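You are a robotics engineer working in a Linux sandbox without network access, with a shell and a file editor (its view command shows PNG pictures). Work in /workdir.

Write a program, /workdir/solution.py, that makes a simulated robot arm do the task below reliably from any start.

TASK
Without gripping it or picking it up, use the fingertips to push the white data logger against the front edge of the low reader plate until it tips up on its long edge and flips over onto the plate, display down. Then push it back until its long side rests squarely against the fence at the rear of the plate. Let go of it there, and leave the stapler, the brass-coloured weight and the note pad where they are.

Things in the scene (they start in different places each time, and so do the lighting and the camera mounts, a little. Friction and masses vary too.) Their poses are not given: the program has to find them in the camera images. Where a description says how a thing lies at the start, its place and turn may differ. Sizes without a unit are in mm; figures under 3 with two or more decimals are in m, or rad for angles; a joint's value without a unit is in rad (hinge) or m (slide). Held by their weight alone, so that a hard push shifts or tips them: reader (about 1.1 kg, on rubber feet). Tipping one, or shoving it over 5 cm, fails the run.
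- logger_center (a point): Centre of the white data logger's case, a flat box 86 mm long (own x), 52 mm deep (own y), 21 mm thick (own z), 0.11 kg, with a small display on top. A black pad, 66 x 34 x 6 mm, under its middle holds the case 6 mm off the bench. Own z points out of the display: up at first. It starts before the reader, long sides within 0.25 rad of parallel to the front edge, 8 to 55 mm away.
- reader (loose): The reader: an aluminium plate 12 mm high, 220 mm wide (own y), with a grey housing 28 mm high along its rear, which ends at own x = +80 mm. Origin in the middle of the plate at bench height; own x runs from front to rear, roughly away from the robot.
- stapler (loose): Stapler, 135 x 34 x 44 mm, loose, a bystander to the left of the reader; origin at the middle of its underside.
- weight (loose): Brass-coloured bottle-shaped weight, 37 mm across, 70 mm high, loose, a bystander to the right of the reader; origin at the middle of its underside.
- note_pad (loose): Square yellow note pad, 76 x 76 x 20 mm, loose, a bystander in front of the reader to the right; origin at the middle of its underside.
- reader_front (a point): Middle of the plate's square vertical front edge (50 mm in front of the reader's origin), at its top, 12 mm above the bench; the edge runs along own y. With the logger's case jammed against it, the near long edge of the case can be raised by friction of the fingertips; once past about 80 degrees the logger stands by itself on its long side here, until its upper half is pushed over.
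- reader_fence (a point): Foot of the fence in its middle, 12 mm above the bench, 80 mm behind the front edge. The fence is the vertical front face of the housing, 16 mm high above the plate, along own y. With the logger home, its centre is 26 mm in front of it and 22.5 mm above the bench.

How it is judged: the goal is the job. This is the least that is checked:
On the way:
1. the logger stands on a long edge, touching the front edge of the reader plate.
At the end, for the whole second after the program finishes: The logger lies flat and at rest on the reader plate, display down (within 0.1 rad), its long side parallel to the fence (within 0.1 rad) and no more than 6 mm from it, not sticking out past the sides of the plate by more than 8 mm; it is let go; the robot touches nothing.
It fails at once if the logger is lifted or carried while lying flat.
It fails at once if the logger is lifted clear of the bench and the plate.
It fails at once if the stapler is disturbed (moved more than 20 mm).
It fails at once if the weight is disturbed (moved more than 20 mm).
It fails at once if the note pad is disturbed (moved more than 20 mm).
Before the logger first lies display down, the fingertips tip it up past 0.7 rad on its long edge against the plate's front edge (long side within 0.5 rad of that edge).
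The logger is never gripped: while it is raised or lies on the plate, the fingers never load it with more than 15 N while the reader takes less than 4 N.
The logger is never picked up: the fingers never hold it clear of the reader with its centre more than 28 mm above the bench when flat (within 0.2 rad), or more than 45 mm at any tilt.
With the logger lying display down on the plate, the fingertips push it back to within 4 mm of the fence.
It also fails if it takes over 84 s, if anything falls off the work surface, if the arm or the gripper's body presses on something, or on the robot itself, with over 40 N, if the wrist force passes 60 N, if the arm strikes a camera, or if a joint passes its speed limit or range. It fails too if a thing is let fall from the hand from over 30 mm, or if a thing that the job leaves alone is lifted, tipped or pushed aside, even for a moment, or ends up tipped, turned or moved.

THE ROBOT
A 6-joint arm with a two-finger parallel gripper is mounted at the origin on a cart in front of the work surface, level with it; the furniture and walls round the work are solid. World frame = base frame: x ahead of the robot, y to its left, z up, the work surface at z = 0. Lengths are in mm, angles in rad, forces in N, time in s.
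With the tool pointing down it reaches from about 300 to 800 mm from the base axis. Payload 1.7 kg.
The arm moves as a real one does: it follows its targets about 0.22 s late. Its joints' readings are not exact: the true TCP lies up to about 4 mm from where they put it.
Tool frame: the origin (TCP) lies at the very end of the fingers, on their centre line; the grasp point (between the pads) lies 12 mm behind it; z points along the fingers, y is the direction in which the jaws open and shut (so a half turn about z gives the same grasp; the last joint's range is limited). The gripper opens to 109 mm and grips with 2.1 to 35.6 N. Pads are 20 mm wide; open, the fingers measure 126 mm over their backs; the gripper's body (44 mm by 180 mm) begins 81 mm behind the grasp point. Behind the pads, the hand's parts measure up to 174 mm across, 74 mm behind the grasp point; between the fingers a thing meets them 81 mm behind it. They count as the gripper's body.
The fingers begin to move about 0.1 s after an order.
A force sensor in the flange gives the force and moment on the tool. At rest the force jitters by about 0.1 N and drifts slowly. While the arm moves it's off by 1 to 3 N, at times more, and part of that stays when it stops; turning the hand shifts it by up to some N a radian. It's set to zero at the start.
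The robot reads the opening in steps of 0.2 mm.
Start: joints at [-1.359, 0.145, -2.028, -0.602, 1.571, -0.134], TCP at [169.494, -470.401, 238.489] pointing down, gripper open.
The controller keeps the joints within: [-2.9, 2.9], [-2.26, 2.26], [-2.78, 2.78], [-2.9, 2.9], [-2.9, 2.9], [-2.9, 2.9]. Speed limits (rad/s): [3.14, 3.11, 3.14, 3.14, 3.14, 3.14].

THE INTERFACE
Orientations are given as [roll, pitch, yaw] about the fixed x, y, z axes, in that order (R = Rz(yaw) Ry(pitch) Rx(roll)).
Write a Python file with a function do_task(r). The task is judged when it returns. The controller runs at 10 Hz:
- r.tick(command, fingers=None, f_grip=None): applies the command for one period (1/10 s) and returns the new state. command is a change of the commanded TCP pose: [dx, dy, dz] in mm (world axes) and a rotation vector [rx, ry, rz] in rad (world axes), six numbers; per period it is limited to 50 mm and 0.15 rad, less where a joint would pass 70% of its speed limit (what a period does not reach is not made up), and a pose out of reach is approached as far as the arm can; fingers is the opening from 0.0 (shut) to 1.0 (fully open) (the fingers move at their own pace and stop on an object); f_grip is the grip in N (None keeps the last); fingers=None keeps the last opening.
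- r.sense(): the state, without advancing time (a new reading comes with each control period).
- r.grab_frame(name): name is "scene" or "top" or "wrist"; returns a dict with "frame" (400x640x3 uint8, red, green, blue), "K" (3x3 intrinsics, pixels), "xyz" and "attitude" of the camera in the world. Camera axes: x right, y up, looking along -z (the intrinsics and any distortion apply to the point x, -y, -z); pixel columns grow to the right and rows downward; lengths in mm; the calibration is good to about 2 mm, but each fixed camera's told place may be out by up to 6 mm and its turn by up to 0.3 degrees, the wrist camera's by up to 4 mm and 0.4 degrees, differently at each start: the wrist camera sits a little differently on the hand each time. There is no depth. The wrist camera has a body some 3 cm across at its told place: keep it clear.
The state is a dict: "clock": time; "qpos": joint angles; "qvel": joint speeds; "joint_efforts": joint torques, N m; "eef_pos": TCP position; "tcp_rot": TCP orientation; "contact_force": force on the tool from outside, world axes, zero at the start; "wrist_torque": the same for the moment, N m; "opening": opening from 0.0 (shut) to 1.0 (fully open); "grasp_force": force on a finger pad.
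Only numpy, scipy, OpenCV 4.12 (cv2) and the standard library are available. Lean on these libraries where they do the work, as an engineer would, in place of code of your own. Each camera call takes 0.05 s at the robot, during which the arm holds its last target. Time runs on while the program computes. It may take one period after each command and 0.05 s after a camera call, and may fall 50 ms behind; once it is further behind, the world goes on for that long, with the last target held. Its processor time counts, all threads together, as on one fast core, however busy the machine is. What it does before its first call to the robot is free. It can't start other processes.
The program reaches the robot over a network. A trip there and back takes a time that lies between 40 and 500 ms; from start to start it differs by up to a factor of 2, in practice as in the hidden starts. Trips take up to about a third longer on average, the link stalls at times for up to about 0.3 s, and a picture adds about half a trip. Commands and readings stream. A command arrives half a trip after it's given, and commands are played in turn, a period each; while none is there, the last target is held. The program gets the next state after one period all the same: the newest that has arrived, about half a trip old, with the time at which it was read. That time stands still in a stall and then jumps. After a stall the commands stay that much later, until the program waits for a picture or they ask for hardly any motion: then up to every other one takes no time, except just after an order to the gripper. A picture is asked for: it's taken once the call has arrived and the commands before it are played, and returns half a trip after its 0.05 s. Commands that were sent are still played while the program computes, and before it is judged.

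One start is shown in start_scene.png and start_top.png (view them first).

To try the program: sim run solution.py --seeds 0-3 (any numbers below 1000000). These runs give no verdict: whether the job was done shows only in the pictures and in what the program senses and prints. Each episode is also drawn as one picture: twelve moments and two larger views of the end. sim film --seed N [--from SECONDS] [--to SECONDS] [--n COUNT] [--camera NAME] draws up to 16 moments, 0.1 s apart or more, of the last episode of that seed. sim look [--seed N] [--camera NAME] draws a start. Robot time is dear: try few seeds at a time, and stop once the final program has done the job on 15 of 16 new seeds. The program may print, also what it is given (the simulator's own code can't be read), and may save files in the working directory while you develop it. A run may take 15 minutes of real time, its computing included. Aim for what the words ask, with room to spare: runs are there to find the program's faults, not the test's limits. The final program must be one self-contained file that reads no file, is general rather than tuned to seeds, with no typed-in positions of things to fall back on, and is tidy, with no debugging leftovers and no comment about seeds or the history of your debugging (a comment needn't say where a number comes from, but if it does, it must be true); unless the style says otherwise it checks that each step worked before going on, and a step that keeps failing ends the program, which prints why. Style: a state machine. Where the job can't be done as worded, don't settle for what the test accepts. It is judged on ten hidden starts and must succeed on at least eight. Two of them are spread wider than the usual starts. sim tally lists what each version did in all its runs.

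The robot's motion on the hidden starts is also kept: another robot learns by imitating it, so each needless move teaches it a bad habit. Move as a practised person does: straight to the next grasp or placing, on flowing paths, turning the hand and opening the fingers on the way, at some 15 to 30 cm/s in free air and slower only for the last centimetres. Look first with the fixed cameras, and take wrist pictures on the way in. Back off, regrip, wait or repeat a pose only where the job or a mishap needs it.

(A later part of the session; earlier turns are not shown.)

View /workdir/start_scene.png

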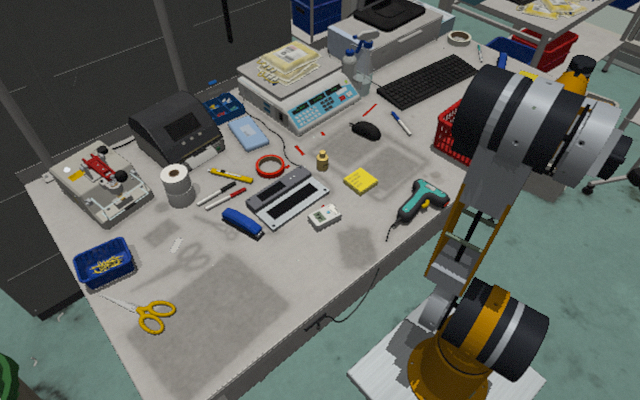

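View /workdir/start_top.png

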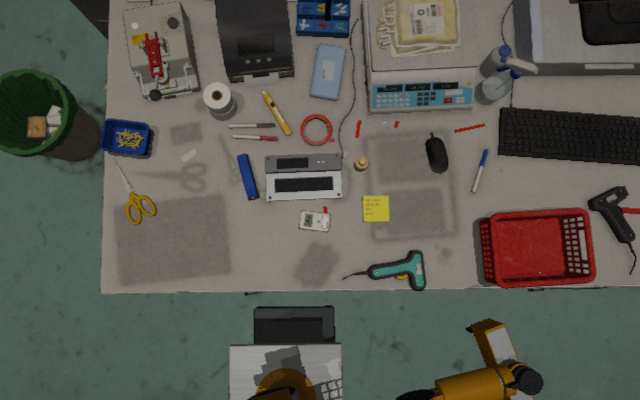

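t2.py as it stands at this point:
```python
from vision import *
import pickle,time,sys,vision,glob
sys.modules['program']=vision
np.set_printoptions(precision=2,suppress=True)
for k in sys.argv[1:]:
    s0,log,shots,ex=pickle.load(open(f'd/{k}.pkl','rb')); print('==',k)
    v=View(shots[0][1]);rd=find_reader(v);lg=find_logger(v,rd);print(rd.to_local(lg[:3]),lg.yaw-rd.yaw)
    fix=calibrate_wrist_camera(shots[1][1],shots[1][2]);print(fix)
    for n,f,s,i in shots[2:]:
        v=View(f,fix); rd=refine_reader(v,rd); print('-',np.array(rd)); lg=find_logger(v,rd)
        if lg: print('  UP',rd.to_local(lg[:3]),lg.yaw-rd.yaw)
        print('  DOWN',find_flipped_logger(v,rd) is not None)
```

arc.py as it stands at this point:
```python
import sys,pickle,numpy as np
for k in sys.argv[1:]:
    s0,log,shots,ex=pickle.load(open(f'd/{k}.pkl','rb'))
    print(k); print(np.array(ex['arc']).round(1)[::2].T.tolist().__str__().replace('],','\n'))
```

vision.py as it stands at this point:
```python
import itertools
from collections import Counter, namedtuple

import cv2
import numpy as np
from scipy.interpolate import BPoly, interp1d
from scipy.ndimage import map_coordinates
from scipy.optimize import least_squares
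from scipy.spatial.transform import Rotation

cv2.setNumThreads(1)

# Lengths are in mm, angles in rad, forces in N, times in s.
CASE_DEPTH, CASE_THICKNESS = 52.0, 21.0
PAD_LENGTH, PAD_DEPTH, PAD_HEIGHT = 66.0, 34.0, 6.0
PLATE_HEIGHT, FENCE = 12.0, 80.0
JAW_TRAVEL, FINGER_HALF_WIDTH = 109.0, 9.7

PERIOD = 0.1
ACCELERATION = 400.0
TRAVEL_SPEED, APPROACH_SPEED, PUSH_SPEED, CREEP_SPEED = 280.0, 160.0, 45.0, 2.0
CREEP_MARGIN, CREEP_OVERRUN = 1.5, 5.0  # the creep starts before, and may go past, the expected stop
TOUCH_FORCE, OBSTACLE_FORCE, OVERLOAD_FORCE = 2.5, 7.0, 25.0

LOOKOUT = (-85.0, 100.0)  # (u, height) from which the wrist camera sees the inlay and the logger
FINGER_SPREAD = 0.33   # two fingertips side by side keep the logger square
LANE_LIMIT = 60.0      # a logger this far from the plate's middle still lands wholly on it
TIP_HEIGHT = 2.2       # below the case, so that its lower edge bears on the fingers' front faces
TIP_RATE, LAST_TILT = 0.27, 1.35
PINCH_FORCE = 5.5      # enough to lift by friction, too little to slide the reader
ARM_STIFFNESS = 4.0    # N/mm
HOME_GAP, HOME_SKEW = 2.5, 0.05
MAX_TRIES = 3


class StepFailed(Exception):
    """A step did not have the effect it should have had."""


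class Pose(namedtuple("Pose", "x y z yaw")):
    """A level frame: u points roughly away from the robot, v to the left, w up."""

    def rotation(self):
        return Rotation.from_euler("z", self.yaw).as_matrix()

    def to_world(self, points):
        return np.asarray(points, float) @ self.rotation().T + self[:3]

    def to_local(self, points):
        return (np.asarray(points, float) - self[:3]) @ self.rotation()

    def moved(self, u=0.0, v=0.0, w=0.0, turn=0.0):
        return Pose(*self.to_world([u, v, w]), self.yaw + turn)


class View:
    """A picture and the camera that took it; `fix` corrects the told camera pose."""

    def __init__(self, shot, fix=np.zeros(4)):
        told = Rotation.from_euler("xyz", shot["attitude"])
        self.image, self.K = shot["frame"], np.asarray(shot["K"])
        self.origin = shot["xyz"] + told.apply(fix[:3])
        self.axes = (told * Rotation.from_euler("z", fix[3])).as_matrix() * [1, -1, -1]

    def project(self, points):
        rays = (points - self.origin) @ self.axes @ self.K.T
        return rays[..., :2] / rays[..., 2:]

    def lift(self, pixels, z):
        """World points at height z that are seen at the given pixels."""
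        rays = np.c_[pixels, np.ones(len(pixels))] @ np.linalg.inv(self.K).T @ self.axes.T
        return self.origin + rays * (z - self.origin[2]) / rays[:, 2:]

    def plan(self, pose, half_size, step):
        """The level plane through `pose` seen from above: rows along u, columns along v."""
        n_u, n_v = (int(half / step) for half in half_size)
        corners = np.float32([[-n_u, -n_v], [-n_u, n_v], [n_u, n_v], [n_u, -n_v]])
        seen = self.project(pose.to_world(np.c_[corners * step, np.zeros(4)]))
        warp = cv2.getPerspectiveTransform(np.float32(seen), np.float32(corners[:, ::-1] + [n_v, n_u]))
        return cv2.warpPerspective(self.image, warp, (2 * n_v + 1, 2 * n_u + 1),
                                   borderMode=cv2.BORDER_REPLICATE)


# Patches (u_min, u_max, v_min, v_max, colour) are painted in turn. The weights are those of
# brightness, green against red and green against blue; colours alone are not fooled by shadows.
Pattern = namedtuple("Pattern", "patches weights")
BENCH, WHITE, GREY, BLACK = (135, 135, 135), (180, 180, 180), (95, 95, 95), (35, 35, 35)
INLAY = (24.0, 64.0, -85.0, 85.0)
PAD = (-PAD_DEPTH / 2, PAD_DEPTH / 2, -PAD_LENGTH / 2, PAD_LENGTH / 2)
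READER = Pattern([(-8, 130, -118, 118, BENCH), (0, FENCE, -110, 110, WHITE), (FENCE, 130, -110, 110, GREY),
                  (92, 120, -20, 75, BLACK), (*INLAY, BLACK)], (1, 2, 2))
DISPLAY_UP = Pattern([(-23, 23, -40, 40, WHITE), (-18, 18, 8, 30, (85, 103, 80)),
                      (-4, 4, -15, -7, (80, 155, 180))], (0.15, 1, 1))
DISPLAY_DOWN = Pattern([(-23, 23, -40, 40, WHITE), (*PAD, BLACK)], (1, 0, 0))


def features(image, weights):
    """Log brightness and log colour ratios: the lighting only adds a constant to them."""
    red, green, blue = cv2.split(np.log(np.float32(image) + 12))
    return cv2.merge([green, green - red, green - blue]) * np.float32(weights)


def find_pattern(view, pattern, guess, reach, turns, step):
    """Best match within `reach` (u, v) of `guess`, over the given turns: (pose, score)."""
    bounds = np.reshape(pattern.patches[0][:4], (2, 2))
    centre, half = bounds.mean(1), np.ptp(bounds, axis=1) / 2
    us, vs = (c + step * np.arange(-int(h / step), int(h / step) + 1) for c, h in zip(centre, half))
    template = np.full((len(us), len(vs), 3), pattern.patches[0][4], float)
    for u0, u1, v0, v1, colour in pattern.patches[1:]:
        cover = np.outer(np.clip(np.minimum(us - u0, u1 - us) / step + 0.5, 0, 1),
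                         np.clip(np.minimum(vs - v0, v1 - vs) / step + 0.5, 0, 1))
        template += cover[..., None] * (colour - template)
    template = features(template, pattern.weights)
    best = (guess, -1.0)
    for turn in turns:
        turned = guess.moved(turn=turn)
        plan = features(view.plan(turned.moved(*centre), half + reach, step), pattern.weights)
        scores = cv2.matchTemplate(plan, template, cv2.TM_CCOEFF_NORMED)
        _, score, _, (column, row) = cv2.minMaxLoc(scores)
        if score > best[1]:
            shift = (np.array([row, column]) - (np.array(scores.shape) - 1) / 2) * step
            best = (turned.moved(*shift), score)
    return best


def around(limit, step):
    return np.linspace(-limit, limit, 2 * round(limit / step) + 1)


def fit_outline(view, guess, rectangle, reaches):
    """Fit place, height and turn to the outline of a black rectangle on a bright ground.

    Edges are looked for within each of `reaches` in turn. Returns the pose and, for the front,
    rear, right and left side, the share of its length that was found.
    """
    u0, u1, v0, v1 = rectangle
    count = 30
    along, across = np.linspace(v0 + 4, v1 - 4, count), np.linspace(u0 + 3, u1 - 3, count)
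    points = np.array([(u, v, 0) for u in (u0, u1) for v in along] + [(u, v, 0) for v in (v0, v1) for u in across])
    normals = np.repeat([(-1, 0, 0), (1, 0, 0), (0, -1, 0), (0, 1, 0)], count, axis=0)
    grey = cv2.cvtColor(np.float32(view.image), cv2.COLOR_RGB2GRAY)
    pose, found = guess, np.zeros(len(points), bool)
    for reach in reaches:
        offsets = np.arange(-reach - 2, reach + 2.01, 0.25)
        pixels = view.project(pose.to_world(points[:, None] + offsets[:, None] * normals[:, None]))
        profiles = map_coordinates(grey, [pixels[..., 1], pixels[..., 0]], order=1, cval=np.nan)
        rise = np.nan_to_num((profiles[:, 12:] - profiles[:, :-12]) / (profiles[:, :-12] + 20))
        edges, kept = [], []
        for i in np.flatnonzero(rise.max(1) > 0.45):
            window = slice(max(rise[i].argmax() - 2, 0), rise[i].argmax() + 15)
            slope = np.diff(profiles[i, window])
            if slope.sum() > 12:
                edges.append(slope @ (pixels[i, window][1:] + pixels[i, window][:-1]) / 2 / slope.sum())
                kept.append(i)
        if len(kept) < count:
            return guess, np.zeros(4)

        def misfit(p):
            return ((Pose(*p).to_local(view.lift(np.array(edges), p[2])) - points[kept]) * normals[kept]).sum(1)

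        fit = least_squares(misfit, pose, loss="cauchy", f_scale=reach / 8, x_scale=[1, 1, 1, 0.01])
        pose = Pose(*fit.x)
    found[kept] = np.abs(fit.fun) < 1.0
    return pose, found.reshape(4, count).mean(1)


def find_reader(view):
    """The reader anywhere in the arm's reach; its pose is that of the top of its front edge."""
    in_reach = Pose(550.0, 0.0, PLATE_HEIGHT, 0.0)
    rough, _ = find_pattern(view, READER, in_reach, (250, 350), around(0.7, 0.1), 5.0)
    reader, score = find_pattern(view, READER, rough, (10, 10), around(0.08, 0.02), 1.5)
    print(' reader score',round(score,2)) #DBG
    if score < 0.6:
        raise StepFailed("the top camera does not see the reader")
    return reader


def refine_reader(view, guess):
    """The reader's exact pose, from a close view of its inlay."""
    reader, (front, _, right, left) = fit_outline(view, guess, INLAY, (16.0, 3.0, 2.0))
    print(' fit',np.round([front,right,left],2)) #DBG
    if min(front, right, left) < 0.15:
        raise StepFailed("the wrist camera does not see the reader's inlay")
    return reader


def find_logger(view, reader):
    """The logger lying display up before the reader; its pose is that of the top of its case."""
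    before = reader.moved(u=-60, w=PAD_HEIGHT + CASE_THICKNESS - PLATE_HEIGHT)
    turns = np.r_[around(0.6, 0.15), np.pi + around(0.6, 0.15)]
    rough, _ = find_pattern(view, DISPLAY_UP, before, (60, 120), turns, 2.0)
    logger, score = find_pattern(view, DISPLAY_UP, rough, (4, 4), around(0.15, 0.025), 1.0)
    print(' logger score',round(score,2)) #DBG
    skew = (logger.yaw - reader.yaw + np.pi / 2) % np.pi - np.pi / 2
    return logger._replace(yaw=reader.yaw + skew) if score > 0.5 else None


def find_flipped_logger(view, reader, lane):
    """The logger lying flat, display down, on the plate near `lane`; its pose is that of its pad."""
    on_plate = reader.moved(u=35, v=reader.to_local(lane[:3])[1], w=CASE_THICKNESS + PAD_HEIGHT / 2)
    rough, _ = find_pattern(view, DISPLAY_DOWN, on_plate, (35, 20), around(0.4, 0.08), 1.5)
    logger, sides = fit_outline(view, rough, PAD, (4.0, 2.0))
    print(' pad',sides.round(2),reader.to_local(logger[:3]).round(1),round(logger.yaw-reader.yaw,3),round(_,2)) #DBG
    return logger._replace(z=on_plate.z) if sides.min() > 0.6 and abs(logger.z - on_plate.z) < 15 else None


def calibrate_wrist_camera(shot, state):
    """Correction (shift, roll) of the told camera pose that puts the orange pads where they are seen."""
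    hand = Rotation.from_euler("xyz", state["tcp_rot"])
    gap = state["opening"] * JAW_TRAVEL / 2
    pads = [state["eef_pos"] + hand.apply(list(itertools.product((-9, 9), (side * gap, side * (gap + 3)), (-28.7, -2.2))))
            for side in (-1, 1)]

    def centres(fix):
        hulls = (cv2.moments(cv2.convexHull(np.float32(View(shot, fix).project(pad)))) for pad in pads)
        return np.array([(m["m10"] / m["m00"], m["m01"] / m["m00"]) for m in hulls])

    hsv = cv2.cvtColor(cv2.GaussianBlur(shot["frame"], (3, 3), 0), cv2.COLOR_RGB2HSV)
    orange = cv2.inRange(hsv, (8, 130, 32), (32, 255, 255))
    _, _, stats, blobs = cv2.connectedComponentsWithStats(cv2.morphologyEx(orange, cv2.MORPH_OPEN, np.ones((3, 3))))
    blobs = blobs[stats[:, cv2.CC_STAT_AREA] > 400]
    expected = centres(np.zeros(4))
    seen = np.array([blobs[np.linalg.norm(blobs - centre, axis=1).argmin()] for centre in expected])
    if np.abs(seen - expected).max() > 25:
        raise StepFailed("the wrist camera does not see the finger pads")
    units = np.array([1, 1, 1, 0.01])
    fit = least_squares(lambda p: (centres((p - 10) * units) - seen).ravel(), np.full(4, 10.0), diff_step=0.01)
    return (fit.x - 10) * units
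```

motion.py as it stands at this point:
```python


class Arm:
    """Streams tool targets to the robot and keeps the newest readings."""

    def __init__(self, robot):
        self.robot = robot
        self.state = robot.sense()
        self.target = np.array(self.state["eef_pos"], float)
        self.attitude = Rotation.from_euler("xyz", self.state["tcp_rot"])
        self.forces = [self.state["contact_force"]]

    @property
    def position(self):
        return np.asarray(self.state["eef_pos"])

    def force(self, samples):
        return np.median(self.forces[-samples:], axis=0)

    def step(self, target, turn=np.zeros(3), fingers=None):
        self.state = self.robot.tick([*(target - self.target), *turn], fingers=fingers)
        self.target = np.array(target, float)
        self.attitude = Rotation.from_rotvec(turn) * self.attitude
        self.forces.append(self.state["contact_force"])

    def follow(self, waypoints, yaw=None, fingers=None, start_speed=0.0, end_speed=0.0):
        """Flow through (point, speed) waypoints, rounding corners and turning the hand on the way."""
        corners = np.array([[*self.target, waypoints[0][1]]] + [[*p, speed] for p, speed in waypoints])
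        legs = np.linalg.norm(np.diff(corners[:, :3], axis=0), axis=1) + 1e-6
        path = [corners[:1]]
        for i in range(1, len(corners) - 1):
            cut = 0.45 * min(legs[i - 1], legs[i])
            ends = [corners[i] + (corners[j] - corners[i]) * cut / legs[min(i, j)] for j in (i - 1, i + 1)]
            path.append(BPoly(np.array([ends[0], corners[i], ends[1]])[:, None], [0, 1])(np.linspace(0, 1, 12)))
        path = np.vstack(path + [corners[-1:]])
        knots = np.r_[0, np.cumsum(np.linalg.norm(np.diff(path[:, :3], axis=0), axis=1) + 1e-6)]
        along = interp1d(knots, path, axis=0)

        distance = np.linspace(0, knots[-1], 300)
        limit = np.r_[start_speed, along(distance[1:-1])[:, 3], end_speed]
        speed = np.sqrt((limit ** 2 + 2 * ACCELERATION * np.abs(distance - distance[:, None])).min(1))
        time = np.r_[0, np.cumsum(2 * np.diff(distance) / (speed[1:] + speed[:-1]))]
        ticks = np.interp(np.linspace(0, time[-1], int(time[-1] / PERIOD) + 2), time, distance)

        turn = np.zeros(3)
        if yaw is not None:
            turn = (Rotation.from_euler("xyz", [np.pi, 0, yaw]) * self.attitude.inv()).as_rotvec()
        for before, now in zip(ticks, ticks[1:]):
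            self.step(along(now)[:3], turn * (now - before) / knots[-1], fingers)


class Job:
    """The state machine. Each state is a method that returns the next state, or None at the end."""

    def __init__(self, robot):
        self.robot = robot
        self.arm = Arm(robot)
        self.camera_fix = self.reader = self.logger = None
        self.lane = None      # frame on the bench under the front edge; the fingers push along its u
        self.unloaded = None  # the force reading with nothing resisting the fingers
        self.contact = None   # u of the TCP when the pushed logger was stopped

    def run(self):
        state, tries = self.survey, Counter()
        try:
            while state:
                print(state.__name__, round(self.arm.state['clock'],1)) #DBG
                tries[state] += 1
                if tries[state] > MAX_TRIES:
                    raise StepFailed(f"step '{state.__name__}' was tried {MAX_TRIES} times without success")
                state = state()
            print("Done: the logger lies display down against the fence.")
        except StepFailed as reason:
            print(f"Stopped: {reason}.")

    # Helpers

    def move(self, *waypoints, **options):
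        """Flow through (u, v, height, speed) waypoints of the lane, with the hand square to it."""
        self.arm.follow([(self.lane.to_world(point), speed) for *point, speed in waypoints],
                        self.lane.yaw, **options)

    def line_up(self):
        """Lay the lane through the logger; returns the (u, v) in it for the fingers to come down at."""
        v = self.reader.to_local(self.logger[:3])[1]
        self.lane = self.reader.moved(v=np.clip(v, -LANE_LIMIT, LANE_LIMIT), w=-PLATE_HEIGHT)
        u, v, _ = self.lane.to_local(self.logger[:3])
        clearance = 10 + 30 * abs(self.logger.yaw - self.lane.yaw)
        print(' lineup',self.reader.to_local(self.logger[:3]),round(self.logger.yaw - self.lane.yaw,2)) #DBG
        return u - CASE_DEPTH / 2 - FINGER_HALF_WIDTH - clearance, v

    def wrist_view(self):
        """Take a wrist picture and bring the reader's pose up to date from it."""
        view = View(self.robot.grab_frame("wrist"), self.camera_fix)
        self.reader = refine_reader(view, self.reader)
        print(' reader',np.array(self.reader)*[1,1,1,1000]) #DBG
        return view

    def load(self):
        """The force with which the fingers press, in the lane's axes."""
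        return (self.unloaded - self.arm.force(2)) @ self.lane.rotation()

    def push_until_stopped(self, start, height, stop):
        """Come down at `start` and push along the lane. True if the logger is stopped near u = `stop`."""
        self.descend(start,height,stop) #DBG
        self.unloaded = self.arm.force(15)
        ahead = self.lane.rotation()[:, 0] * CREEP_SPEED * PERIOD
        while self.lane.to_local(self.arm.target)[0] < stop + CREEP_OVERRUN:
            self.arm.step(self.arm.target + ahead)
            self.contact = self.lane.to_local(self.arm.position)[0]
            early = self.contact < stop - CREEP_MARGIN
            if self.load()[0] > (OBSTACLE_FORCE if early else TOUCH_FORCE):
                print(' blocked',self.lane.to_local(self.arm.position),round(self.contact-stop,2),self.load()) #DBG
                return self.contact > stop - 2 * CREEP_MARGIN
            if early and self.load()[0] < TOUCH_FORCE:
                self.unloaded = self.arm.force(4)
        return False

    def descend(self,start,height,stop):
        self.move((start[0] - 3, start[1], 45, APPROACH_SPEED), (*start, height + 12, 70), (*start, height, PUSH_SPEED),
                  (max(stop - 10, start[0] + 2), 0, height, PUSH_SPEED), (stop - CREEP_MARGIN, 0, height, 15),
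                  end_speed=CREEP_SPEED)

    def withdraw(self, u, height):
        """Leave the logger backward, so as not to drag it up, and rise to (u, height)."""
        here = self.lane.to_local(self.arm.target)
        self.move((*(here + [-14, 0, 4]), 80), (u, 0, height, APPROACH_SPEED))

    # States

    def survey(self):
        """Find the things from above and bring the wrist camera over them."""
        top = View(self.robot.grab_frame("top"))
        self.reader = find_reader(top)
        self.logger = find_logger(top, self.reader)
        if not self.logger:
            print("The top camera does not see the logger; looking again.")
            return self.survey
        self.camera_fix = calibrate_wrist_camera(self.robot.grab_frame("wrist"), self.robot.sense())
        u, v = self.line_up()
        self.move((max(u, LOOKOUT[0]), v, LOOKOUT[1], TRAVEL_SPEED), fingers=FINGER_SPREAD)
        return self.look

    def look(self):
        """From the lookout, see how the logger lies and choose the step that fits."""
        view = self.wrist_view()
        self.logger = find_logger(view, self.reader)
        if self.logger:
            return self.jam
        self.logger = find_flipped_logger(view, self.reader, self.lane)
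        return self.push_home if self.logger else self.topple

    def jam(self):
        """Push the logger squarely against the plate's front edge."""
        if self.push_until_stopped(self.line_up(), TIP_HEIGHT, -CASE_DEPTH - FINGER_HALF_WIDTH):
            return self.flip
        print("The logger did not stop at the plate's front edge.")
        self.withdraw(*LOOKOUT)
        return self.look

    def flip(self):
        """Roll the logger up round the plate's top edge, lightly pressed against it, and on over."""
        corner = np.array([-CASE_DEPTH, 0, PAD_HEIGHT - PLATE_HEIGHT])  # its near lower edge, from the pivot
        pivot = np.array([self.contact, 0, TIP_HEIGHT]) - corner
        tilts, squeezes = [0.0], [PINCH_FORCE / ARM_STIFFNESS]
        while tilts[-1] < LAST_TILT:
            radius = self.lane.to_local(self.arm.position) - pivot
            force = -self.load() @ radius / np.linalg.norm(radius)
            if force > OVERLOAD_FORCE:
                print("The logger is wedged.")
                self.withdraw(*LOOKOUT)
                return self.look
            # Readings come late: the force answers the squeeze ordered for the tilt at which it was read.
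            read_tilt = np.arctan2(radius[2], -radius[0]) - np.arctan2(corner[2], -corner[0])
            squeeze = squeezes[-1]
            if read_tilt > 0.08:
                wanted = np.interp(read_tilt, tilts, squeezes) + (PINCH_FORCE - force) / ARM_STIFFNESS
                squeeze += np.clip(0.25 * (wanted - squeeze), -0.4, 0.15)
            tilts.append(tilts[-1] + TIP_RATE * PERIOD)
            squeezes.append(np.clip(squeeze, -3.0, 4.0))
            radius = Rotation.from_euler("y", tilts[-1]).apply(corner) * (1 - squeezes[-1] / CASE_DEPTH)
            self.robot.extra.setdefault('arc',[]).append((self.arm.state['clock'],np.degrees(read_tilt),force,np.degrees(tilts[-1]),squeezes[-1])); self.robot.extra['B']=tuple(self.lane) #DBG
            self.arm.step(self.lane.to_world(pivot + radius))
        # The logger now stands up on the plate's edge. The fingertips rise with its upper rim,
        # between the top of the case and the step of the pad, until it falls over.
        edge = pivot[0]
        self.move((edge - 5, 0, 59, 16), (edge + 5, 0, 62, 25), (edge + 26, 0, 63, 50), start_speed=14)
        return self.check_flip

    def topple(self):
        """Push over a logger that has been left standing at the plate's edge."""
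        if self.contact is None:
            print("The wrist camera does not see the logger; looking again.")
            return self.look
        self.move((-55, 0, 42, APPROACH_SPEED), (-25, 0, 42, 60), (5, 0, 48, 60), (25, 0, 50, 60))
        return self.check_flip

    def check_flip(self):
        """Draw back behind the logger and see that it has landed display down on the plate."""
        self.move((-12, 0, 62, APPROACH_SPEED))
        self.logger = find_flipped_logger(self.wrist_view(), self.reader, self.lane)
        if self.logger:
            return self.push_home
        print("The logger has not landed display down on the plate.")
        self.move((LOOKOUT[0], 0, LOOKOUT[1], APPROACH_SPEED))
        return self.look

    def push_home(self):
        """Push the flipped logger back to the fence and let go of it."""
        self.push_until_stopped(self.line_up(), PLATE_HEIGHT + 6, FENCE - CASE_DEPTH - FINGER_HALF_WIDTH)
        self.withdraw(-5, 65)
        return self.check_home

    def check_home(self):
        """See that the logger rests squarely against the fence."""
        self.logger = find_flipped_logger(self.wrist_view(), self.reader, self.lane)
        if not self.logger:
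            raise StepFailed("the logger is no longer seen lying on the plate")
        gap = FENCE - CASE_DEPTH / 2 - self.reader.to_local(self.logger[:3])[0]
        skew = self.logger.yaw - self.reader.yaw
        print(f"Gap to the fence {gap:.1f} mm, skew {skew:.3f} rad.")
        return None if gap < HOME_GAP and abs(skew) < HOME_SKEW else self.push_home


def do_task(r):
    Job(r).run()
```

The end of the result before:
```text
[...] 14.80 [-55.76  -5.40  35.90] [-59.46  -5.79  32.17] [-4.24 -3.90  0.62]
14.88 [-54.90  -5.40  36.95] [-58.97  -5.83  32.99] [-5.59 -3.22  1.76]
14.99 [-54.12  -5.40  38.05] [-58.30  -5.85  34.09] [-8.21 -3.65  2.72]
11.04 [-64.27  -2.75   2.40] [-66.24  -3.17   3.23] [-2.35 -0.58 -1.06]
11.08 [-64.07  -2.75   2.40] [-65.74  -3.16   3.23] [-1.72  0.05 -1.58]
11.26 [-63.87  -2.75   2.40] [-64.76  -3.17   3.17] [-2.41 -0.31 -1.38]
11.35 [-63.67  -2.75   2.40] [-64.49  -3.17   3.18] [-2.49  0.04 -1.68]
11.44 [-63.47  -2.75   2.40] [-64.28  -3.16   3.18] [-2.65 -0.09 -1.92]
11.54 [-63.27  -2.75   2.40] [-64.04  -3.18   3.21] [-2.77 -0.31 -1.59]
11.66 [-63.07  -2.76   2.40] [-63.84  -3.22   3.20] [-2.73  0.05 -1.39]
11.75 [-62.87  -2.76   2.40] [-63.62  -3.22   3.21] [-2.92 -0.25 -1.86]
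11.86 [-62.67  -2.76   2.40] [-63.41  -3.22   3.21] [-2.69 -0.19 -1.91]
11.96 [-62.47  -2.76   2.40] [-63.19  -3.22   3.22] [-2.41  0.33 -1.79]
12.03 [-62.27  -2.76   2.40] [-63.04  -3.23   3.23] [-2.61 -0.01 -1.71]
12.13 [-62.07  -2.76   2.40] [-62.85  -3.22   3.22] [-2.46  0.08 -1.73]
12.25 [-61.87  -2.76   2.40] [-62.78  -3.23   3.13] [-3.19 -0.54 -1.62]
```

```bash
cd /workdir; cat > kin2.py <<'E'
import sys,pickle,numpy as np,vision,glob
sys.modules['program']=vision
from scipy.optimize import least_squares
np.set_printoptions(precision=2,suppress=True,linewidth=200)
S=[s for k in ('18452','93539','3202','18250') for p,s in pickle.load(open(f'd/{k}.pkl','rb'))[1]]
Q=np.array([s['qpos'] for s in S]);X=np.array([s['eef_pos'] for s in S])
def fk(p,q):
    a,b,c,d,h,L=p
    t=q[:,1]-q[:,2]+q[:,3]
    r=a*np.sin(q[:,1])+b*np.sin(q[:,1]-q[:,2])+c*np.sin(t)+L*np.cos(t); z=h+a*np.cos(q[:,1])+b*np.cos(q[:,1]-q[:,2])+c*np.cos(t)-L*np.sin(t)
    return np.c_[r*np.cos(q[:,0])-d*np.sin(q[:,0]),r*np.sin(q[:,0])+d*np.cos(q[:,0]),z]
o=least_squares(lambda p:(fk(p,Q)-X).ravel(),[400,300,100,60,0,200]);print(o.x,np.abs(o.fun).max(),o.fun.std())
log=pickle.load(open('d/93539.pkl','rb'))[1]
q0=None
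for p,s in log:
    if 11.8<s['clock']<19.5:
        if q0 is None:q0=s['qpos']; print(q0)
        print('%.2f'%s['clock'],(s['qpos']-q0)*1000,s['joint_efforts'][1:4],round(s['eef_pos'][2]+1,1))
E
python3 kin2.py
```

```text
[360.83 290.85 203.75  66.77 270.63 224.41] 0.6226351378107253 0.0703972889347858
[-0.1   0.83 -2.44 -1.7   1.57 -0.02]
11.89 [0. 0. 0. 0. 0. 0.] [-32.56   5.87  -1.02] 2.9
12.00 [ 0.02 -0.12  0.74  0.85  0.03  0.02] [-32.61   5.87  -1.01] 2.9
12.10 [ 0.03 -0.27  1.1   1.67 -0.    0.03] [-32.37   6.47  -1.04] 2.9
12.19 [ 0.07 -0.45  1.43  2.47 -0.01 -0.02] [-32.22   7.01  -1.1 ] 2.8
12.28 [ 0.08 -0.62  1.7   3.26 -0.03  0.02] [-32.11   7.61  -1.17] 2.8
12.39 [ 0.1  -0.79  2.08  4.25 -0.07  0.02] [-31.9    8.18  -1.21] 2.7
12.49 [ 0.15 -1.14  2.39  5.48 -0.12  0.  ] [-33.68   8.34  -1.2 ] 2.7
12.58 [ 0.14 -3.02  3.07  9.25 -0.08  0.02] [-35.48   7.53  -1.77] 2.8
12.69 [ 0.16 -7.64  3.02 14.5  -0.1   0.01] [-35.58   7.43  -2.39] 3.8
12.79 [  0.13 -13.     3.01  19.63  -0.02   0.04] [-35.37   6.45  -2.54] 5.0
12.89 [  0.18 -18.75   3.01  24.28  -0.03   0.01] [-35.05   5.48  -2.51] 6.6
12.99 [  0.16 -24.59   2.97  29.21  -0.03   0.04] [-34.91   4.61  -2.5 ] 8.1
13.09 [  0.14 -30.46   2.96  34.32  -0.06   0.05] [-34.77   3.89  -2.49] 9.6
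13.18 [  0.15 -35.89   2.98  39.17  -0.02   0.03] [-34.66   3.36  -2.48] 11.0
13.30 [  0.15 -42.89   2.98  45.4   -0.     0.  ] [-34.48   2.76  -2.44] 12.7
13.38 [  0.14 -47.8    2.96  49.98  -0.02   0.03] [-34.37   2.47  -2.45] 13.9
13.49 [  0.16 -54.32   2.98  56.08  -0.02   0.02] [-34.22   2.28  -2.42] 15.5
13.59 [  0.15 -60.31   2.99  61.81  -0.     0.  ] [-34.03   2.35  -2.35] 17.0
13.70 [  0.15 -66.83   2.96  68.02  -0.02   0.01] [-33.72   2.63  -2.19] 18.6
13.79 [  0.15 -72.32   3.04  73.22   0.     0.04] [-33.39   3.    -1.98] 19.9
13.90 [  0.13 -78.89   3.08  79.28   0.01   0.04] [-33.01   3.46  -1.66] 21.5
13.99 [  0.15 -84.44   3.13  84.37   0.02   0.02] [-32.66   2.63  -1.39] 22.9
14.09 [  0.16 -90.47   3.18  90.28   0.02   0.02] [-32.22   2.25  -1.1 ] 24.4
14.19 [  0.14 -96.31   3.19  97.01   0.03   0.41] [-32.05   2.63  -1.06] 25.5
14.28 [   0.13 -101.44    3.21  103.55    0.01    0.48] [-32.05   3.8   -1.05] 26.4
14.40 [   0.13 -107.72    3.17  111.95    0.01    0.45] [-32.03   6.57  -1.06] 27.5
14.48 [   0.15 -112.1     3.62  117.88    0.02    0.44] [-31.95   7.72  -0.95] 28.3
14.59 [   0.15 -117.7     6.66  125.64    0.03    0.42] [-31.68   7.36  -0.97] 29.7
14.70 [   0.39 -123.13    9.81  133.71   -0.05    0.44] [-31.78   7.73  -1.18] 31.1
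14.80 [   0.63 -127.9    11.96  141.35   -0.14    0.47] [-32.06   8.6   -1.33] 32.1
14.88 [   0.58 -131.76   13.8   147.54   -0.17    0.46] [-32.04   9.33  -1.53] 32.9
14.99 [   0.6  -136.8    16.27  155.55   -0.22    0.49] [-31.92  10.27  -1.75] 34.0
15.10 [   0.62 -141.64   18.69  163.54   -0.22    0.46] [-31.86  10.94  -1.86] 35.0
15.20 [   0.62 -145.98   20.95  170.86   -0.25    0.46] [-31.83  11.49  -1.96] 35.9
15.26 [   0.6  -148.56   22.27  175.08   -0.22    0.47] [-31.77  11.76  -1.99] 36.5
15.39 [   0.61 -154.5    25.36  184.49   -0.22    0.44] [-31.53  12.17  -2.  ] 37.9
15.49 [   0.61 -159.15   27.7   191.36   -0.24    0.47] [-31.24  12.29  -1.97] 39.1
15.59 [   0.62 -163.82   30.17  198.25   -0.25    0.45] [-30.95  12.3   -1.88] 40.3
15.69 [   0.58 -168.5    32.79  205.03   -0.26    0.46] [-30.58  12.26  -1.8 ] 41.6
15.79 [   0.61 -172.99   35.51  211.89   -0.2     0.46] [-30.29  12.23  -1.68] 42.8
15.89 [   0.64 -177.33   38.47  218.71   -0.22    0.44] [-30.03  12.16  -1.59] 44.0
15.98 [   0.9  -181.22   41.27  224.91   -0.39    0.48] [-29.8   12.03  -1.47] 45.1
16.08 [   0.99 -185.4    44.53  231.69   -0.4     0.86] [-29.53  11.83  -1.35] 46.4
16.20 [   1.01 -190.14   48.44  239.56   -0.39    0.84] [-29.32  11.52  -1.17] 47.8
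16.28 [   1.02 -193.48   51.42  245.25   -0.36    0.89] [-29.23  11.21  -1.06] 48.9
16.38 [   1.05 -197.32   55.1   252.04   -0.35    0.9 ] [-29.19  10.83  -0.95] 50.1
16.50 [   1.09 -201.59   59.54  260.05   -0.33    0.89] [-29.22  10.43  -0.85] 51.5
16.59 [   1.1  -204.68   63.14  266.39   -0.34    0.88] [-29.28  10.19  -0.79] 52.5
16.69 [   1.12 -207.82   67.18  273.15   -0.3     0.88] [-29.38  10.01  -0.73] 53.5
16.80 [   1.19 -210.87   71.65  280.44   -0.32    0.88] [-29.41   9.88  -0.7 ] 54.5
16.89 [   1.23 -213.28   75.59  286.46   -0.29    1.28] [-29.37   9.81  -0.66] 55.4
16.99 [   1.28 -215.53   79.92  292.85   -0.32    1.27] [-29.3    9.77  -0.6 ] 56.2
17.09 [   1.3  -217.53   84.43  299.02   -0.35    1.31] [-29.21   9.72  -0.53] 57.0
17.18 [   1.33 -219.09   88.21  304.12   -0.36    1.28] [-29.11   9.67  -0.47] 57.6
17.28 [   1.35 -220.88   93.25  310.62   -0.39    1.29] [-29.     9.59  -0.4 ] 58.4
17.39 [   1.41 -222.43   98.4   316.91   -0.39    1.29] [-28.9    9.53  -0.34] 59.2
17.50 [   1.45 -223.7   103.6   323.09   -0.41    1.35] [-28.83   9.43  -0.27] 59.9
17.59 [   1.46 -224.58  108.07  328.07   -0.41    1.7 ] [-28.25   9.4   -0.22] 60.5
17.69 [   1.52 -224.87  113.3   332.65   -0.44    1.72] [-27.45   9.18   0.05] 61.0
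17.79 [   1.53 -224.87  118.82  336.84   -0.48    1.71] [-25.12   8.93   0.21] 61.6
17.89 [   1.56 -224.88  124.31  341.12   -0.49    1.74] [-22.39   8.84   0.2 ] 62.2
17.99 [   1.6  -224.86  129.72  345.64   -0.49    1.69] [-19.52   8.94   0.07] 62.8
18.09 [   1.62 -224.8   135.07  350.36   -0.51    1.73] [-16.84   9.18  -0.13] 63.2
18.18 [   1.74 -224.82  139.86  355.     -0.48    2.17] [-11.61   9.32  -0.27] 63.6
18.29 [   1.85 -223.7   145.88  359.65   -0.71    2.17] [-11.12   8.66   0.46] 63.7
18.39 [   1.82 -222.63  152.13  364.01   -0.78    2.12] [-10.87   8.27   0.59] 64.0
18.48 [   1.85 -222.27  157.54  369.23   -0.77    2.17] [-10.86   8.51   0.49] 64.3
18.59 [   1.8  -222.1   163.99  376.09   -0.83    2.13] [-10.82   9.1    0.38] 64.6
18.68 [   1.82 -222.13  169.79  381.93   -0.73    2.13] [-10.85   9.29   0.54] 65.0
18.80 [   1.83 -222.09  178.4   390.23   -0.59    2.53] [-9.82  9.22  0.5 ] 65.7
18.89 [   2.13 -221.84  185.81  397.2    -0.8     2.55] [-9.68  9.29  0.48] 66.3
18.99 [   2.24 -220.69  195.05  404.42   -0.81    2.54] [-9.72  8.93  0.7 ] 66.9
19.10 [   2.37 -218.66  206.27  412.87   -0.77    2.98] [-9.62  8.69  0.87] 67.4
19.19 [   2.47 -216.4   216.78  420.69   -0.76    2.95] [-9.78  8.59  0.93] 67.7
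19.29 [   2.59 -213.32  229.5   430.35   -0.77    2.96] [-10.26   8.67   0.89] 67.9
19.40 [   2.77 -209.42  243.94  441.58   -0.74    3.43] [-11.97   8.27   0.59] 67.9
19.49 [   2.89 -206.61  253.25  448.74   -0.68    3.38] [-13.68   7.72   0.34] 67.8
```

```bash
cd /workdir; python3 - <<'E'
s=open('vision.py').read()
def rep(s,a,b):
    assert s.count(a)==1,(a,s.count(a)); return s.replace(a,b)
s=rep(s,'''def fit_outline(view, guess, rectangle, reaches):
    """Fit place, height and turn to the outline of a black rectangle on a bright ground.

    Edges are looked for within each of `reaches` in turn. Returns the pose and, for the front,
    rear, right and left side, the share of its length that was found.
''','''def fit_outline(view, guess, rectangle, reaches, hidden=None):
    """Fit place, height and turn to the outline of a black rectangle on a bright ground.

    Edges are looked for within each of `reaches` in turn. If a stretch (v_min, v_max) is `hidden`,
    it is left out and the height is kept. Returns the pose and, for the front, rear, right and
    left side, the share of its length that was found.
''')
s=rep(s,'''    pose, found = guess, np.zeros(len(points), bool)
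''','''    usable = (points[:, 1] < hidden[0]) | (points[:, 1] > hidden[1]) if hidden else True
    pose, found = guess, np.zeros(len(points), bool)
''')
s=rep(s,"np.flatnonzero(rise.max(1) > 0.45)","np.flatnonzero(usable & (rise.max(1) > 0.45))")
s=rep(s,"if len(kept) < count:","if len(kept) < count / 2:")
s=rep(s,'''            return ((Pose(*p).to_local(view.lift(np.array(edges), p[2])) - points[kept]) * normals[kept]).sum(1)
''','''            off = Pose(*p).to_local(view.lift(np.array(edges), p[2])) - points[kept]
            return np.r_[(off * normals[kept]).sum(1), 10 * (p[2] - guess.z) if hidden else 0]
''')
s=rep(s,"np.abs(fit.fun) < 1.0","np.abs(fit.fun[:-1]) < 1.0")
a=s.index('def refine_reader');b=s.index('def find_logger')
s=s[:a]+'''def refine_reader(view, guess, lane=None):
    """The reader's exact pose, from a close view of its inlay; the logger may hide it in `lane`."""
    hidden = None
    if lane:
        v = guess.to_local(lane[:3])[1]
        hidden = (v - 62, v + 62)
    reader, (front, rear, *ends) = fit_outline(view, guess, INLAY, (8.0 if lane else 16.0, 3.0, 2.0), hidden)
    print(' fit',np.round([front,rear,*ends],2)) #DBG
    if max(front, rear) < 0.15 or (max(ends) if lane else min(ends)) < 0.15:
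        raise StepFailed("the wrist camera does not see the reader's inlay")
    return reader


'''+s[b:]
s=rep(s,"TIP_HEIGHT = 2.2 ","TIP_HEIGHT = 1.8 ")
s=rep(s,"PINCH_FORCE = 5.5","""# The hand starts the lift leaning a little and straightens as the logger tilts. That keeps the
# elbow turning one way: were it to reverse, it would stick and the fingers would lose the logger.
LEAN, STRAIGHT_TILT = 0.045, 0.55
PINCH_FORCE = 5.5""")
open('vision.py','w').write(s)
m=open('motion.py').read()
m=rep(m,'''class Arm:''','''def hand_down(yaw, lean=0.0):
    """The hand pointing down, jaws across the heading `yaw`, fingertips leading by `lean`."""
    return Rotation.from_euler("xyz", [np.pi, -lean, yaw])


class Arm:''')
m=rep(m,'''    def step(self, target, turn=np.zeros(3), fingers=None):
        self.state = self.robot.tick([*(target - self.target), *turn], fingers=fingers)
        self.target = np.array(target, float)
        self.attitude = Rotation.from_rotvec(turn) * self.attitude
''','''    def step(self, target, attitude, fingers=None):
        turn = (attitude * self.attitude.inv()).as_rotvec()
        self.state = self.robot.tick([*(target - self.target), *turn], fingers=fingers)
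        self.target, self.attitude = target, attitude
''')
m=rep(m,"def follow(self, waypoints, yaw=None,","def follow(self, waypoints, attitude,")
a=m.index("        turn = np.zeros(3)\n");b=m.index("class Job")
m=m[:a]+'''        turning = Slerp([0, 1], Rotation.concatenate([self.attitude, attitude]))
        for done in ticks[1:]:
            self.step(along(done)[:3], turning(min(1.0, done / (0.8 * knots[-1]))), fingers)


'''+m[b:]
m=rep(m,"def move(self, *waypoints, **options)","def move(self, *waypoints, lean=0.0, **options)")
m=rep(m,"self.lane.yaw, **options)","hand_down(self.lane.yaw, lean), **options)")
m=rep(m,"self.arm.step(self.arm.target + ahead)","self.arm.step(self.arm.target + ahead, self.arm.attitude)")
m=rep(m,"            self.arm.step(self.lane.to_world(pivot + radius))","""            lean = LEAN * max(0.0, 1 - tilts[-1] / STRAIGHT_TILT) ** 2
            self.arm.step(self.lane.to_world(pivot + radius), hand_down(self.lane.yaw, lean))""")
m=rep(m,"def push_until_stopped(self, start, height, stop):","def push_until_stopped(self, height, stop, lean=0.0):")
m=rep(m,"Come down at `start` and push along the lane. True if the logger is","Come down behind the logger and push it along the lane. True if it is")
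m=rep(m,"        self.descend(start,height,stop) #DBG\n","""        u, v = self.line_up()
        self.move((u - 3, v, 45, APPROACH_SPEED), (u, v, height + 12, 70), (u, v, height, PUSH_SPEED),
                  (max(stop - 10, u + 2), 0, height, PUSH_SPEED), (stop - CREEP_MARGIN, 0, height, 15),
                  lean=lean, end_speed=CREEP_SPEED)
""")
a=m.index("    def descend");b=m.index("    def withdraw");m=m[:a]+m[b:]
m=rep(m,"self.line_up(), TIP_HEIGHT, -CASE_DEPTH - FINGER_HALF_WIDTH)","TIP_HEIGHT, -CASE_DEPTH - FINGER_HALF_WIDTH, LEAN)")
m=rep(m,"self.line_up(), PLATE_HEIGHT + 6","PLATE_HEIGHT + 6")
m=rep(m,"refine_reader(view, self.reader)","refine_reader(view, self.reader, None if self.contact is None else self.lane)")
m=rep(m,"TRAVEL_SPEED), fingers=","TRAVEL_SPEED), lean=LEAN, fingers=")
open('motion.py','w').write(m)
s=open('vision.py').read().replace("import Rotation","import Rotation, Slerp");open('vision.py','w').write(s)
E
cat > t2.py <<'E'
from vision import *
import pickle,time,sys,vision,glob
sys.modules['program']=vision
np.set_printoptions(precision=3,suppress=True)
for k in sys.argv[1:]:
    s0,log,shots,ex=pickle.load(open(f'd/{k}.pkl','rb')); print('==',k)
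    v=View(shots[0][1]);rd=find_reader(v);lg=find_logger(v,rd)
    fix=calibrate_wrist_camera(shots[1][1],shots[1][2]); lane=None
    for n,f,s,i in shots[2:]:
        v=View(f,fix); rd=refine_reader(v,rd,lane); print('-',np.array(rd)); lane=lg
        find_flipped_logger(v,rd,lane)
E
python3 t2.py 3202 18250 92411 | grep -v score; cat vision.py motion.py rec.py > dev.py;  sim run dev.py --seeds 3,5,7 2>&1 | grep -v 'score\| fit'; python3 arc.py 18452 93539 18250
```

```text
== 3202
 fit [1.  0.2 1.  1. ]
- [577.725  35.388  10.725  -0.15 ]
 pad [1.  0.3 0.  1. ] [37.4 42.6 37.6] -0.001 0.8
 fit [0.3 0.3 1.  0. ]
- [578.116  33.871  10.724  -0.154]
 pad [1. 1. 1. 1.] [38.7 27.  27.4] 0.006 0.92
 fit [0.3 0.3 1.  0. ]
- [578.126  33.62   10.723  -0.152]
 pad [1. 1. 1. 1.] [54.5 26.  26.9] -0.004 0.95
 fit [0.3 0.3 1.  0. ]
- [580.954  33.897  10.723  -0.164]
 pad [1. 1. 1. 1.] [54.7 25.9 27.1] -0.004 0.93
 fit [0.3 0.3 1.  0. ]
- [583.709  34.146  10.722  -0.175]
 pad [1. 1. 1. 1.] [54.7 25.9 26.9] -0.006 0.93
== 18250
 fit [1.   0.   0.83 0.97]
- [568.844  81.64   10.969  -0.095]
 pad [0. 0. 0. 0.] [38.  46.3 24. ] 0.0 0.61
 fit [0.33 0.33 1.   0.  ]
- [570.396  80.149  10.969  -0.1  ]
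 pad [1. 1. 1. 1.] [36.  33.3 25.3] 0.011 0.9
 fit [0.33 0.33 1.   0.  ]
- [570.319  80.019  10.97   -0.098]
 pad [1. 1. 1. 1.] [54.3 33.  24.8] -0.002 0.95
== 92411
 fit [1.   0.   0.67 0.83]
- [524.887  48.775  10.62    0.131]
 pad [0. 0. 0. 0.] [38.   4.6 24. ] 0.0 0.45
 fit [0.27 0.27 1.   1.  ]
- [526.646  46.916  10.627   0.132]
 pad [1. 1. 1. 1.] [35.9 -1.3 25.7] 0.002 0.88
 fit [0.23 0.23 1.   1.  ]
- [526.781  46.864  10.821   0.132]
 pad [1. 1. 1. 1.] [54.1 -0.7 25.2] 0.001 0.94
seed 3: ran (20.97 s, 0.28 s of it while the program computed)
  peaks (forces smoothed over 0.04 s; joint_speed as a share of its limit): {'wrist_N': 13.46, 'joint_speed': 0.28}
  printed:
    survey 0.0
     lineup [-71.18  -0.36  15.  ] -0.18
    look 3.0
     reader [522.05 -80.73  11.05  43.44]
    jam 3.0
     lineup [-69.38  -1.64  15.  ] -0.18
     blocked [-60.83  -0.47   2.28] 0.87 [ 3.3   1.14 -0.29]
    flip 7.7
    check_flip 14.7
     reader [522.31 -82.08  11.05  46.07]
     pad [1. 1. 1. 1.] [40.6  2.8 24.9] -0.003 0.86
    push_home 15.2
     lineup [40.61  2.83 24.  ] -0.0
     blocked [18.8  -0.44 18.73] 0.5 [ 3.86  0.39 -4.41]
    check_home 19.4
     reader [522.32 -82.15  11.05  45.95]
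     pad [1. 1. 1. 1.] [54.   3.5 24.4] -0.001 0.93
    Gap to the fence -0.0 mm, skew -0.001 rad.
    Done: the logger lies display down against the fence.
    KEY 18452
seed 5: ran (20.69 s, 0.27 s of it while the program computed)
  peaks (forces smoothed over 0.04 s; joint_speed as a share of its limit): {'wrist_N': 10.61, 'joint_speed': 0.34}
  printed:
    survey 0.0
     lineup [-70.01  -5.28  15.  ] -0.25
    look 3.3
     reader [499.12  25.25  10.82 -73.57]
    jam 3.3
     lineup [-70.94  -4.91  15.  ] -0.23
     blocked [-61.34  -0.45   2.5 ] 0.36 [ 3.35  0.89 -2.04]
    flip 7.6
    check_flip 14.6
     reader [498.93  23.98  10.81 -74.27]
     pad [1. 1. 1. 1.] [41.3  0.  25.5] 0.001 0.9
    push_home 15.2
     lineup [41.28  0.04 24.  ] 0.0
     blocked [18.61 -0.47 18.64] 0.31 [ 3.36  0.16 -1.73]
    check_home 19.1
     reader [498.98  23.89  10.79 -73.69]
     pad [1. 1. 1. 1.] [54.   0.2 25.2] -0.0 0.93
    Gap to the fence -0.0 mm, skew -0.000 rad.
    Done: the logger lies display down against the fence.
    KEY 93539
seed 7: ran (21.36 s, 0.27 s of it while the program computed)
  peaks (forces smoothed over 0.04 s; joint_speed as a share of its limit): {'wrist_N': 9.55, 'joint_speed': 0.23}
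  printed:
    survey 0.0
     lineup [-65.08  33.62  15.  ] 0.15
    look 3.6
     reader [568.84  81.49  11.02 -94.66]
    jam 3.6
     lineup [-64.24  34.76  15.  ] 0.15
     blocked [-60.57  -0.37   2.54] 1.13 [ 2.62  0.08 -1.44]
    flip 8.2
    check_flip 15.2
     reader [568.95  80.01  11.02 -95.77]
     pad [1. 1. 1. 1.] [41.4 33.1 25.2] 0.002 0.92
    push_home 15.8
     lineup [41.4  33.12 24.  ] 0.0
     blocked [18.82 -0.39 18.7 ] 0.52 [ 2.77  0.19 -2.37]
    check_home 19.8
     reader [568.91  79.99  11.02 -95.75]
     pad [1. 1. 1. 1.] [54.2 33.  24.7] -0.001 0.95
    Gap to the fence -0.2 mm, skew -0.001 rad.
    Done: the logger lies display down against the fence.
    KEY 18250
seed 3 drawn, picture: /workdir/pics/film_13_3.png
seed 5 drawn, picture: /workdir/pics/film_13_5.png
seed 7 drawn, picture: /workdir/pics/film_13_7.png
3 run
18452
[[7.7, 7.9, 8.1, 8.3, 8.5, 8.7, 8.8, 9.1, 9.3, 9.4, 9.6, 9.9, 10.1, 10.3, 10.5, 10.7, 10.9, 11.0, 11.3, 11.4, 11.7, 11.9, 12.0, 12.3, 12.5, 12.6
 [0.5, 0.4, 1.2, 3.8, 6.9, 10.0, 12.7, 16.1, 19.2, 21.8, 25.1, 28.4, 31.7, 34.8, 38.2, 41.5, 44.9, 48.0, 51.2, 53.8, 56.9, 59.7, 62.5, 65.8, 68.9, 71.8
 [3.3, 6.2, 5.0, 5.6, 5.5, 5.2, 5.8, 5.4, 6.7, 7.0, 6.7, 7.1, 7.1, 7.2, 7.9, 6.7, 5.9, 4.9, 4.7, 1.4, 0.0, -0.2, -0.2, -0.1, -0.1, -0.4
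 [1.5, 4.6, 7.7, 10.8, 13.9, 17.0, 20.1, 23.2, 26.3, 29.4, 32.5, 35.6, 38.7, 41.8, 44.9, 48.0, 51.1, 54.1, 57.2, 60.3, 63.4, 66.5, 69.6, 72.7, 75.8, 78.9
 [1.4, 1.4, 1.4, 1.4, 1.4, 1.4, 1.4, 1.4, 1.3, 1.2, 1.1, 1.0, 0.9, 0.8, 0.6, 0.5, 0.5, 0.6, 0.6, 0.9, 1.2, 1.5, 1.8, 2.1, 2.4, 2.7]]
93539
[[7.6, 7.8, 8.0, 8.2, 8.4, 8.6, 8.8, 9.0, 9.2, 9.3, 9.6, 9.8, 10.0, 10.2, 10.4, 10.6, 10.8, 11.0, 11.2, 11.4, 11.6, 11.8, 12.0, 12.2, 12.4, 12.6
 [0.8, 0.6, 1.3, 4.1, 7.4, 10.2, 13.3, 16.2, 19.5, 20.5, 25.3, 27.9, 30.9, 34.2, 37.3, 40.8, 44.0, 48.1, 51.1, 53.7, 56.9, 59.9, 63.0, 66.0, 69.0, 71.8
 [3.1, 5.6, 3.8, 5.5, 4.7, 5.0, 5.2, 5.9, 5.9, 6.5, 7.2, 7.0, 7.1, 7.1, 7.5, 7.8, 7.8, 4.4, 1.2, 0.2, 0.5, 0.4, -0.1, -0.5, 0.0, 0.1
 [1.5, 4.6, 7.7, 10.8, 13.9, 17.0, 20.1, 23.2, 26.3, 29.4, 32.5, 35.6, 38.7, 41.8, 44.9, 48.0, 51.1, 54.1, 57.2, 60.3, 63.4, 66.5, 69.6, 72.7, 75.8, 78.9
 [1.4, 1.4, 1.4, 1.4, 1.4, 1.5, 1.5, 1.4, 1.4, 1.4, 1.2, 1.1, 1.0, 0.9, 0.8, 0.6, 0.5, 0.6, 0.9, 1.2, 1.5, 1.8, 2.1, 2.4, 2.7, 3.0]]
18250
[[8.2, 8.3, 8.6, 8.8, 9.0, 9.2, 9.4, 9.6, 9.8, 10.0, 10.2, 10.4, 10.6, 10.8, 11.0, 11.2, 11.4, 11.4, 11.8, 11.9, 12.2, 12.4, 12.6, 12.8, 13.0, 13.2
 [0.8, 0.7, -0.7, 3.1, 6.9, 10.1, 13.0, 16.1, 19.1, 22.3, 25.4, 28.5, 31.8, 35.1, 38.5, 41.9, 45.9, 46.0, 50.2, 51.1, 54.6, 57.6, 60.5, 63.7, 66.6, 69.8
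 [2.5, 4.9, 0.7, 1.9, 4.6, 5.0, 5.9, 6.0, 6.3, 5.9, 6.4, 6.9, 7.3, 7.2, 6.6, 5.9, 2.1, 0.8, -0.5, -0.5, -0.4, -0.8, -0.2, -0.5, -0.9, -0.5
 [1.5, 4.6, 7.7, 10.8, 13.9, 17.0, 20.1, 23.2, 26.3, 29.4, 32.5, 35.6, 38.7, 41.8, 44.9, 48.0, 51.1, 54.1, 57.2, 60.3, 63.4, 66.5, 69.6, 72.7, 75.8, 78.9
 [1.4, 1.4, 1.4, 1.4, 1.5, 1.5, 1.5, 1.4, 1.4, 1.4, 1.3, 1.2, 1.1, 1.0, 0.9, 0.9, 1.1, 1.4, 1.7, 2.0, 2.3, 2.6, 2.9, 3.2, 3.5, 3.8]]
```

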